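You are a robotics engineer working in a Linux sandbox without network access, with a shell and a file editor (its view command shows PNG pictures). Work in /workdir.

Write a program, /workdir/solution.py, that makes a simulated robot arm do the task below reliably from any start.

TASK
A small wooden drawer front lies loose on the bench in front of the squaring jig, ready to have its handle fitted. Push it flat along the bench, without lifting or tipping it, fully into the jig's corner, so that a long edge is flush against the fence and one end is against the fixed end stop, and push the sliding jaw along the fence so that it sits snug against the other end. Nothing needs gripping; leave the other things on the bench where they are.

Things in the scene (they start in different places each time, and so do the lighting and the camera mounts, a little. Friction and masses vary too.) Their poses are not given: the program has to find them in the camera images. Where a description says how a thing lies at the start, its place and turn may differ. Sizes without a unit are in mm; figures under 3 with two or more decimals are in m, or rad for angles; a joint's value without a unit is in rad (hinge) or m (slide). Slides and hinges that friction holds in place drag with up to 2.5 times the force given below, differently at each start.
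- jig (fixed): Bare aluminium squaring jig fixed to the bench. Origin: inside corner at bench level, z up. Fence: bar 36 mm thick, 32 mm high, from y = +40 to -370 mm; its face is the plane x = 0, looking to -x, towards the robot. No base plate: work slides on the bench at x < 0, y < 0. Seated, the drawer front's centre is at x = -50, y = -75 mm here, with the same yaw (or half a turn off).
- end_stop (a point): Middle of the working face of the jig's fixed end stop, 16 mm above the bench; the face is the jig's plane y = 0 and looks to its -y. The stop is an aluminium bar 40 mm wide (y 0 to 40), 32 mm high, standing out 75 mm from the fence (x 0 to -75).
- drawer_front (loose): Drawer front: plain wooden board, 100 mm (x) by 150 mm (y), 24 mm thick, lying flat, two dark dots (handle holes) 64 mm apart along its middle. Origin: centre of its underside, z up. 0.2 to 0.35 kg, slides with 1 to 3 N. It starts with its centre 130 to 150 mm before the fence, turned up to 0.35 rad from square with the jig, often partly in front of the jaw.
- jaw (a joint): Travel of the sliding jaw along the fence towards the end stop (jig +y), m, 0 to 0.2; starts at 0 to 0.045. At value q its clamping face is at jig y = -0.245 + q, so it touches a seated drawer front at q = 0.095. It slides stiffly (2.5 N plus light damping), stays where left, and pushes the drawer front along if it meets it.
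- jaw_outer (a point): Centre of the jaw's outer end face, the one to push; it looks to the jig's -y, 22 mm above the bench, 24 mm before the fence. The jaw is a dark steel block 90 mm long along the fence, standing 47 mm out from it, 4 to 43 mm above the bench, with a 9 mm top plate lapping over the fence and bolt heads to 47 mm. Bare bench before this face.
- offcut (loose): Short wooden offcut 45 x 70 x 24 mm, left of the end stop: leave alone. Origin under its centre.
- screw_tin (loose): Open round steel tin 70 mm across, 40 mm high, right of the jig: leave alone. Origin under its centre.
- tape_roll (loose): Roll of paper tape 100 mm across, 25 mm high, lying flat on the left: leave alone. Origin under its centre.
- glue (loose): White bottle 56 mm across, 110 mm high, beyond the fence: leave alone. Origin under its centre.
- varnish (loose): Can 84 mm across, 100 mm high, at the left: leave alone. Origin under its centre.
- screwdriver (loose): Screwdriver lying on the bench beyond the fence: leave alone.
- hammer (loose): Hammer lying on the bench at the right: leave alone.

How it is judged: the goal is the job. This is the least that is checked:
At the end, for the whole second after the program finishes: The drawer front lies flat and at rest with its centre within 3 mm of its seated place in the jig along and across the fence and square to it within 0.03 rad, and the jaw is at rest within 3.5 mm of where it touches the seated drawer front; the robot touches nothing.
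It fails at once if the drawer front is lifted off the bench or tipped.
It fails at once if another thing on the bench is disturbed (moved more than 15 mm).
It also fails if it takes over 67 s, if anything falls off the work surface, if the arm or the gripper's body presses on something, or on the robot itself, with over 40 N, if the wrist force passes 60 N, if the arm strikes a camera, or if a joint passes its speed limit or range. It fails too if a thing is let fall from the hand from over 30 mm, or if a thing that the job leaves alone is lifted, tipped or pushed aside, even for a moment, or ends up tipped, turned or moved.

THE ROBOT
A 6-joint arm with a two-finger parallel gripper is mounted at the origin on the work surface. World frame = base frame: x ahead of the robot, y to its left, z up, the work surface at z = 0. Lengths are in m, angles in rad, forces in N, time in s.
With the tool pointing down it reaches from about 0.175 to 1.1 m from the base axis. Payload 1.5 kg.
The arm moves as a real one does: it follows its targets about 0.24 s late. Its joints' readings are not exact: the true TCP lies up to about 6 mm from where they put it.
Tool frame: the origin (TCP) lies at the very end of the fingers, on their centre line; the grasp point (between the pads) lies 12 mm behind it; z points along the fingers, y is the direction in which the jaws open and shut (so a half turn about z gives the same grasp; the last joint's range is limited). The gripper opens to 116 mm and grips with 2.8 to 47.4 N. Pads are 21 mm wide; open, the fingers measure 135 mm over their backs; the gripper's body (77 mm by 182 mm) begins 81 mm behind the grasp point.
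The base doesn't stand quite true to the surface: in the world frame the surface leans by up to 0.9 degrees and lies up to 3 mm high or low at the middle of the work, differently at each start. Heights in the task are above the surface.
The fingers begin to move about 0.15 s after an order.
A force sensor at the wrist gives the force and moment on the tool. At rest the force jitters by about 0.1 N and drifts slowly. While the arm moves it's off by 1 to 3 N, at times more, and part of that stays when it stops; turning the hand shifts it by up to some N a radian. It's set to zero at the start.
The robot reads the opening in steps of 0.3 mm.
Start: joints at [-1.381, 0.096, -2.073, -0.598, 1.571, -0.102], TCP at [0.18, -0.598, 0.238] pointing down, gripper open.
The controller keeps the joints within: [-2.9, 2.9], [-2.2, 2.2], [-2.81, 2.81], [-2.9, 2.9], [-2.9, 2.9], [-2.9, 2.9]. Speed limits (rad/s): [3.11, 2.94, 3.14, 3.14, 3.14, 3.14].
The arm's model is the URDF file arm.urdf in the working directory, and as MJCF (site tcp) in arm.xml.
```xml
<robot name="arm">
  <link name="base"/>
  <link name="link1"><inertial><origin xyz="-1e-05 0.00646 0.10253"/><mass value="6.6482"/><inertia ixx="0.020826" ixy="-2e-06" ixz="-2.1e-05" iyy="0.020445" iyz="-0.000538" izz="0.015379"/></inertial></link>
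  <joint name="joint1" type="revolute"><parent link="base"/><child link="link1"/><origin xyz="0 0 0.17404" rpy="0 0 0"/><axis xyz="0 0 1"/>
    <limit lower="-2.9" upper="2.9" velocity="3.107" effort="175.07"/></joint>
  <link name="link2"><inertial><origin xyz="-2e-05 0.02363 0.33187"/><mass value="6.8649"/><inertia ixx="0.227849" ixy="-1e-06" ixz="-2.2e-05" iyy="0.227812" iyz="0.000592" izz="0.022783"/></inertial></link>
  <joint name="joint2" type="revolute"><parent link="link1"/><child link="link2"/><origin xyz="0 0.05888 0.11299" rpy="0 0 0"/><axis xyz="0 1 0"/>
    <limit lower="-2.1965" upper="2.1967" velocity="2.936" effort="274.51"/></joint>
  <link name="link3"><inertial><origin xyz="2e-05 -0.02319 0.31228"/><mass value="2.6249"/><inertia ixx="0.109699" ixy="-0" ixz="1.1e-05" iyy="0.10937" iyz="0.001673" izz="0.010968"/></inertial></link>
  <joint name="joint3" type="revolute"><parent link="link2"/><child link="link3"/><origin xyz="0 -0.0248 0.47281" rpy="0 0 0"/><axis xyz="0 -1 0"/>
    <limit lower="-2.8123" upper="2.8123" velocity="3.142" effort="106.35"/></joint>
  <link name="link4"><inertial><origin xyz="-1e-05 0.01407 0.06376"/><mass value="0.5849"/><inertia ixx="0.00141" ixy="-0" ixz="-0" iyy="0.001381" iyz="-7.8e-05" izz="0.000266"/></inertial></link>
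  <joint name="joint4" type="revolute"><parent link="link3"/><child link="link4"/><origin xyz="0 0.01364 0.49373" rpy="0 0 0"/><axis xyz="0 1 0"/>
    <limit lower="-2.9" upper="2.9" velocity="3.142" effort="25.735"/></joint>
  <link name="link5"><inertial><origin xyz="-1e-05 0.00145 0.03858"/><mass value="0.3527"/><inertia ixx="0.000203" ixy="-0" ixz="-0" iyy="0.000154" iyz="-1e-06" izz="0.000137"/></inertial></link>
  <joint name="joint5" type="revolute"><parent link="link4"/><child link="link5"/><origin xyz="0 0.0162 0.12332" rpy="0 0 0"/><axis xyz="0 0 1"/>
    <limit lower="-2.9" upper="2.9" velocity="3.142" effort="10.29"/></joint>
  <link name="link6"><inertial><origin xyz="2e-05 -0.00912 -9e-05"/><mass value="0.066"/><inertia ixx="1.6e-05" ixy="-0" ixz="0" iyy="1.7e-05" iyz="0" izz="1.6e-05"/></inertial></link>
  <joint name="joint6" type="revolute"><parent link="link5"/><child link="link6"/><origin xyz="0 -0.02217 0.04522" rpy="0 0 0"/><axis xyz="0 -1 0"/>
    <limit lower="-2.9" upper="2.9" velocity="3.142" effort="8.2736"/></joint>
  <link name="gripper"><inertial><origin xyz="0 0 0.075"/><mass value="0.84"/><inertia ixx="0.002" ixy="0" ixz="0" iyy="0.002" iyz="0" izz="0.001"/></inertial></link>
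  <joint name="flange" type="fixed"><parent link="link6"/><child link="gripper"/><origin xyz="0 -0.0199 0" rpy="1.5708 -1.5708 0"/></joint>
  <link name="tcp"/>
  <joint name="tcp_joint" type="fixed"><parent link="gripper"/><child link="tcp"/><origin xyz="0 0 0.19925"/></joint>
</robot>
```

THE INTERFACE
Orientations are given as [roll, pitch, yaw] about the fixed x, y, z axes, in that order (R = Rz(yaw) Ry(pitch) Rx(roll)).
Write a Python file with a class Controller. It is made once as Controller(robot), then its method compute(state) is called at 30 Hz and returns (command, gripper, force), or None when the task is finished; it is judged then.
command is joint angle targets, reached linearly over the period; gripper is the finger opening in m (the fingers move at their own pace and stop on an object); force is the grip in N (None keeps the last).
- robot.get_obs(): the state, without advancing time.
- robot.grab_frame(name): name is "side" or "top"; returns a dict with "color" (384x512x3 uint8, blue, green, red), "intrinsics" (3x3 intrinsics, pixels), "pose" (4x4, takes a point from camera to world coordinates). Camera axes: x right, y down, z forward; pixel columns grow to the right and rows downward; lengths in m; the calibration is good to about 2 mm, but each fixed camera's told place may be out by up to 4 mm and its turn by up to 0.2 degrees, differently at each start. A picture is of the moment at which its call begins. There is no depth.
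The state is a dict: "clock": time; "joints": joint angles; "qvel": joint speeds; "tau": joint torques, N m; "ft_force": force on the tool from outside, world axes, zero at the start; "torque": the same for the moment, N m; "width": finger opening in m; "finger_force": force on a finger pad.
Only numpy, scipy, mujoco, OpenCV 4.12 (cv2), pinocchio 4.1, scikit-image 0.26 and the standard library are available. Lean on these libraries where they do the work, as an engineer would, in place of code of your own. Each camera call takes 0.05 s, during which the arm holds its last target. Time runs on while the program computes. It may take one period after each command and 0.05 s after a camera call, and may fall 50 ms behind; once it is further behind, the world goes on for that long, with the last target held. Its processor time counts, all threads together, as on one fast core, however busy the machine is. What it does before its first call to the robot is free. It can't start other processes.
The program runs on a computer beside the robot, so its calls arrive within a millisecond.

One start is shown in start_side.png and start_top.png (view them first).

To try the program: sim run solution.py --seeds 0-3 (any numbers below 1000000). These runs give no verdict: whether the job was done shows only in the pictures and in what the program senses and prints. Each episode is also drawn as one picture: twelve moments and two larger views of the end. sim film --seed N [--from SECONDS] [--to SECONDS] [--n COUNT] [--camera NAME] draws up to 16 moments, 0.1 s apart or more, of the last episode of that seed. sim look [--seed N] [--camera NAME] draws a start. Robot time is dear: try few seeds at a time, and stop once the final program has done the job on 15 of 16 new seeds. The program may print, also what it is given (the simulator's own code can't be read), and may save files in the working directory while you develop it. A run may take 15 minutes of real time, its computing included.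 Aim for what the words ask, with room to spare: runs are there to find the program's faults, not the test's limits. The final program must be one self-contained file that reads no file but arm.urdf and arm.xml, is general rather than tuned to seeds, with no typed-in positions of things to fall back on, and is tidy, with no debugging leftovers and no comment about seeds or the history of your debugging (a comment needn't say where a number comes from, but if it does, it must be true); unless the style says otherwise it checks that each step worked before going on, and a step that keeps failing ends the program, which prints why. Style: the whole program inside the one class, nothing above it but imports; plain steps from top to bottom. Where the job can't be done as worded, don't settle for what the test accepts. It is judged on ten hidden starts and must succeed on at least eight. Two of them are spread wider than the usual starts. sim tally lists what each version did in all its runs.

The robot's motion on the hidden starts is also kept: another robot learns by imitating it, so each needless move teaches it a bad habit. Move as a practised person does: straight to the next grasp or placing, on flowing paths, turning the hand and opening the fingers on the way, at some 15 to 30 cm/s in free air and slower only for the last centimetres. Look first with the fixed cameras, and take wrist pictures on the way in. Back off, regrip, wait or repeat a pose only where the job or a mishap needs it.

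View /workdir/start_side.png

View /workdir/start_top.png

```bash
cd /workdir; ls -la; cat arm.xml; sim --help; nproc
```

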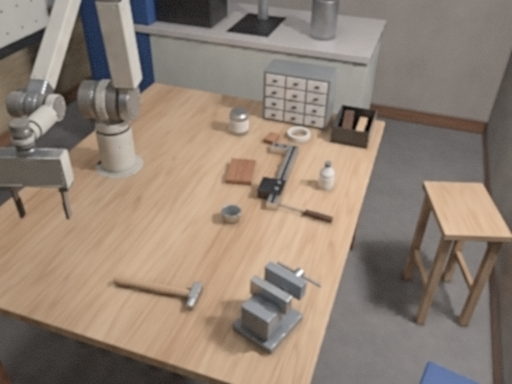

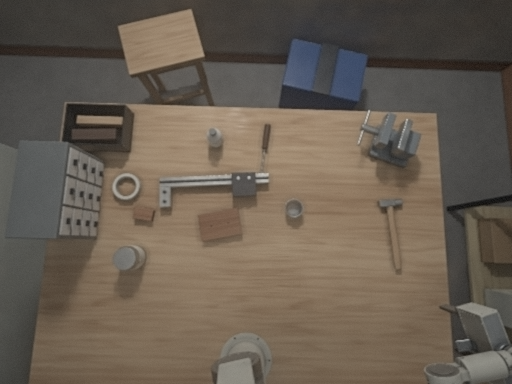

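```text
total 500
drwxr-xr-x  3 agent agent   4096 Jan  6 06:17 .
drwxr-xr-x 23 root  root    4096 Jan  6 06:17 ..
-rw-r--r--  1 agent agent   3054 Jan  1  1970 arm.urdf
-rw-r--r--  1 agent agent   2090 Jan  1  1970 arm.xml
drwxr-xr-x  2 agent agent   4096 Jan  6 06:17 pics
-rw-r--r--  1 agent agent 248320 Jan  1  1970 start_side.png
-rw-r--r--  1 agent agent 238424 Jan  1  1970 start_top.png
<mujoco model="arm">
  <compiler angle="radian" eulerseq="XYZ"/>
  <worldbody>
    <body name="link1" pos="0 0 0.17404" euler="0 0 0">
      <joint name="joint1" axis="0 0 1" range="-2.9 2.9" armature="6.71"/>
      <inertial pos="-1e-05 0.00646 0.10253" mass="6.6482" fullinertia="0.020826 0.020445 0.015379 -2e-06 -2.1e-05 -0.000538"/>
      <body name="link2" pos="0 0.05888 0.11299" euler="0 0 0">
        <joint name="joint2" axis="0 1 0" range="-2.1965 2.1967" armature="11.4"/>
        <inertial pos="-2e-05 0.02363 0.33187" mass="6.8649" fullinertia="0.227849 0.227812 0.022783 -1e-06 -2.2e-05 0.000592"/>
        <body name="link3" pos="0 -0.0248 0.47281" euler="0 0 0">
          <joint name="joint3" axis="0 -1 0" range="-2.8123 2.8123" armature="3.74"/>
          <inertial pos="2e-05 -0.02319 0.31228" mass="2.6249" fullinertia="0.109699 0.10937 0.010968 -0 1.1e-05 0.001673"/>
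          <body name="link4" pos="0 0.01364 0.49373" euler="0 0 0">
            <joint name="joint4" axis="0 1 0" range="-2.9 2.9" armature="0.238"/>
            <inertial pos="-1e-05 0.01407 0.06376" mass="0.5849" fullinertia="0.00141 0.001381 0.000266 -0 -0 -7.8e-05"/>
            <body name="link5" pos="0 0.0162 0.12332" euler="0 0 0">
              <joint name="joint5" axis="0 0 1" range="-2.9 2.9" armature="0.034"/>
              <inertial pos="-1e-05 0.00145 0.03858" mass="0.3527" fullinertia="0.000203 0.000154 0.000137 -0 -0 -1e-06"/>
              <body name="link6" pos="0 -0.02217 0.04522" euler="0 0 0">
                <joint name="joint6" axis="0 -1 0" range="-2.9 2.9" armature="0.0198"/>
                <inertial pos="2e-05 -0.00912 -9e-05" mass="0.066" fullinertia="1.6e-05 1.7e-05 1.6e-05 -0 0 0"/>
                <body name="gripper" pos="0 -0.0199 0" euler="1.5708 -1.5708 0">
                  <inertial pos="0 0 0.075" mass="0.84" diaginertia="0.002 0.002 0.001"/>
                  <site name="tcp" pos="0 0 0.19925"/>
                </body>
              </body>
            </body>
          </body>
        </body>
      </body>
    </body>
  </worldbody>
</mujoco>usage: sim [-h] {run,look,film,tally} ...

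positional arguments:
  {run,look,film,tally}

options:
  -h, --help            show this help message and exit
4
```

```bash
cd /workdir; sim run --help; sim look --help; sim film --help; sim tally --help; ls pics; python -c "
import cv2
for n,(x0,y0,x1,y1) in dict(top=(110,130,320,270),side=(190,110,350,230)).items():
    im=cv2.imread(f'start_{n}.png'); print(im.shape)
    cv2.imwrite(f'/tmp/{n}.png',cv2.resize(im[y0:y1,x0:x1],None,fx=6,fy=6,interpolation=cv2.INTER_CUBIC))
"
```

View /tmp/top.png

View /tmp/side.png

```text
usage: sim run [-h] [--seeds SEEDS] [--film] program

positional arguments:
  program

options:
  -h, --help     show this help message and exit
  --seeds SEEDS
  --film
usage: sim look [-h] [--seed SEED] [--camera CAMERA]

options:
  -h, --help       show this help message and exit
  --seed SEED
  --camera CAMERA
usage: sim film [-h] [--seed SEED] [--from START] [--to STOP] [--n N]
                [--camera CAMERA]

options:
  -h, --help       show this help message and exit
  --seed SEED
  --from START
  --to STOP
  --n N
  --camera CAMERA
usage: sim tally [-h] [program]

positional arguments:
  program

options:
  -h, --help  show this help message and exit
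(384, 512, 3)
(384, 512, 3)
```

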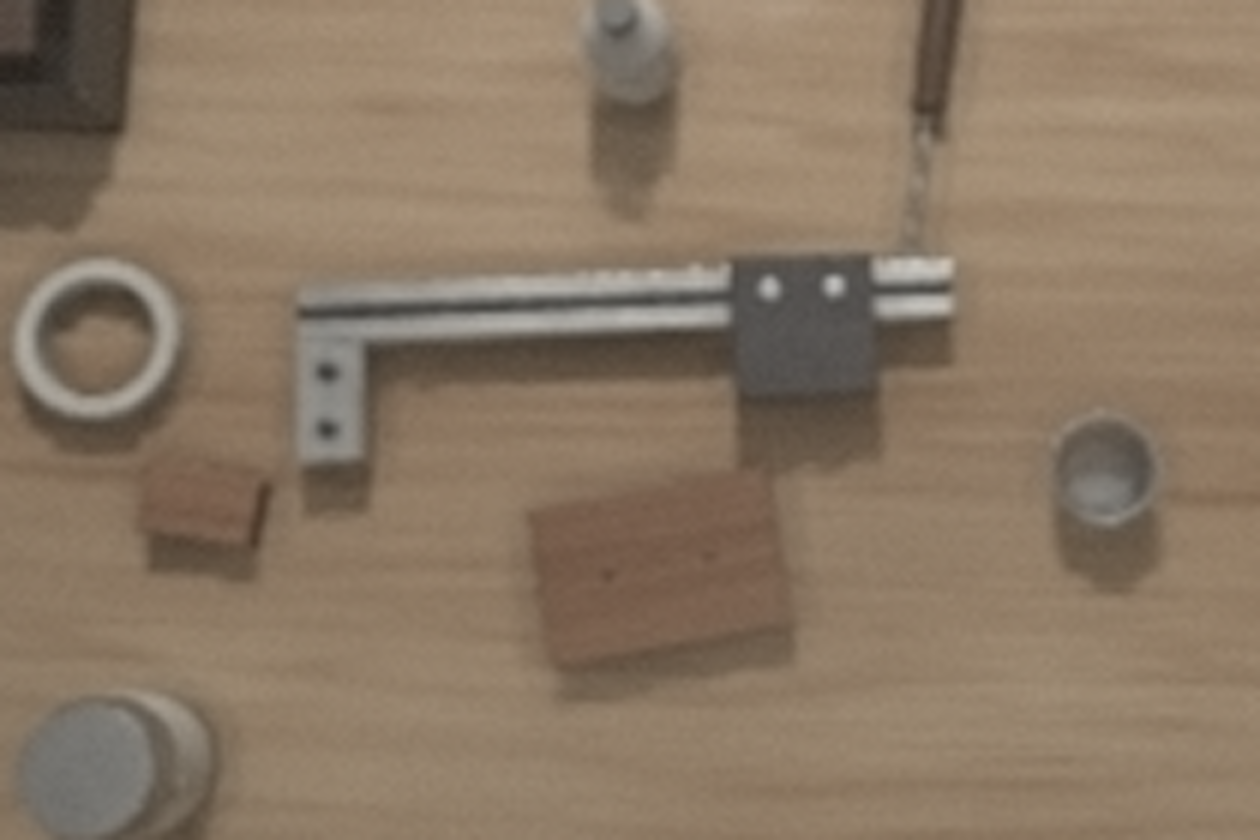

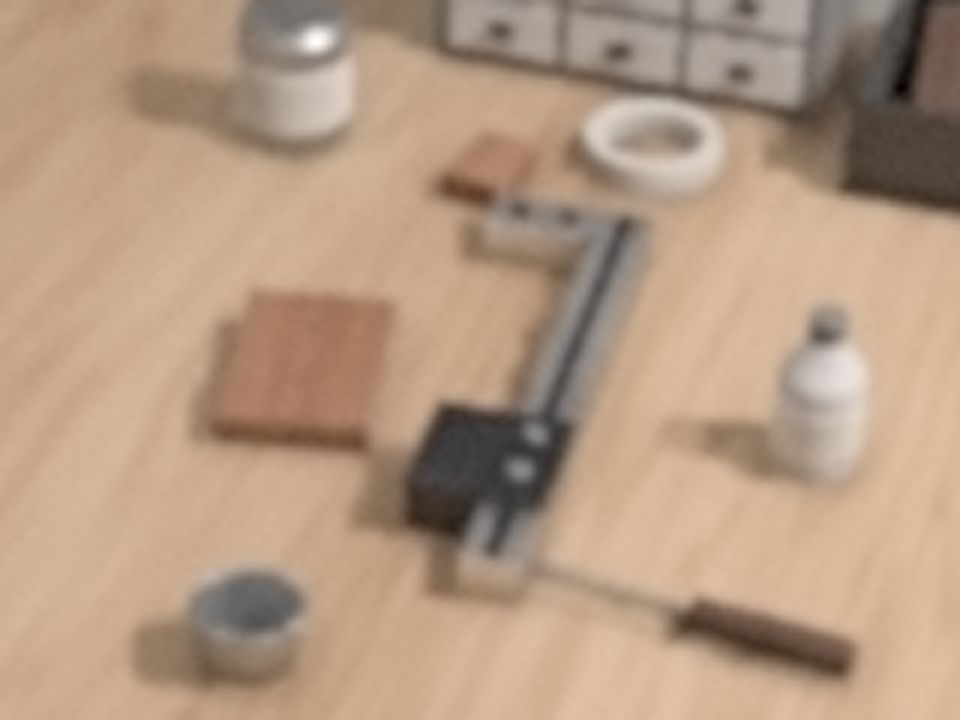

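```bash
cd /workdir; mkdir -p data; cat > cap.py <<'E'
import numpy as np, pickle, os, time
class Controller:
    def __init__(s, robot):
        s.r=robot
    def compute(s, st):
        d={n:[s.r.grab_frame(n) for _ in range(2)] for n in ('top','side')}
        d['st']=st
        k=len(os.listdir('data'))
        pickle.dump(d,open(f'data/{k}.pkl','wb'))
        if k==0:
            print(st)
            for n in ('top','side'): print(d[n][0]['pose'],d[n][0]['intrinsics'],d[n][0].keys())
        return None
E
time sim run cap.py --seeds 0-0; ls data pics; time sim look --seed 1 --camera top
```

```text
seed 0: ran (1.5 s)
  peaks (forces smoothed over 0.04 s; joint_speed as a share of its limit): {'wrist_N': 0.02, 'joint_speed': 0.0}
  printed:
    {'clock': 0.0, 'joints': array([-1.38050597,  0.09600093, -2.07382353, -0.59747132,  1.57080127,
           -0.10252081]), 'qvel': array([ 4.60003092e-04, -2.06584240e-04, -1.25238890e-03, -9.51214983e-04,
           -1.06338543e-03, -8.23903288e-05]), 'tau': array([-3.90320081e-02, -2.78557273e+01,  1.65328703e+01, -2.43774169e+00,
           -1.31502958e-02,  2.29263302e-02]), 'ft_force': array([0., 0., 0.]), 'torque': array([-5.89704563e-05, -8.29733160e-04,  5.01914218e-04]), 'finger_force': 0.0, 'width': 0.115885}
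    [[-0.0058973  -0.98851893  0.15098193  0.41759611]
     [-0.99996271  0.00678219  0.0053466  -0.04995385]
     [-0.00630921 -0.15094477 -0.98852206  1.17706519]
     [ 0.          0.          0.          1.        ]] [[307.64690177   0.         263.03776416]
     [  0.         307.64690177 193.81777198]
     [  0.           0.           1.        ]] dict_keys(['color', 'intrinsics', 'pose'])
    [[ 0.95152716  0.18593206 -0.24500068  1.02324392]
     [ 0.30734401 -0.54464033  0.78032465 -1.41630709]
     [ 0.01165011 -0.81779959 -0.57538517  1.06565596]
     [ 0.          0.          0.          1.        ]] [[496.77039787   0.         253.99486899]
     [  0.         496.77039787 194.22348545]
     [  0.           0.           1.        ]] dict_keys(['color', 'intrinsics', 'pose'])
1 run
data:
0.pkl

pics:
picture: /workdir/pics/look_1.png

real	0m7.102s
user	0m0.042s
sys	0m0.011s

real	0m7.403s
user	0m0.047s
sys	0m0.012s
```

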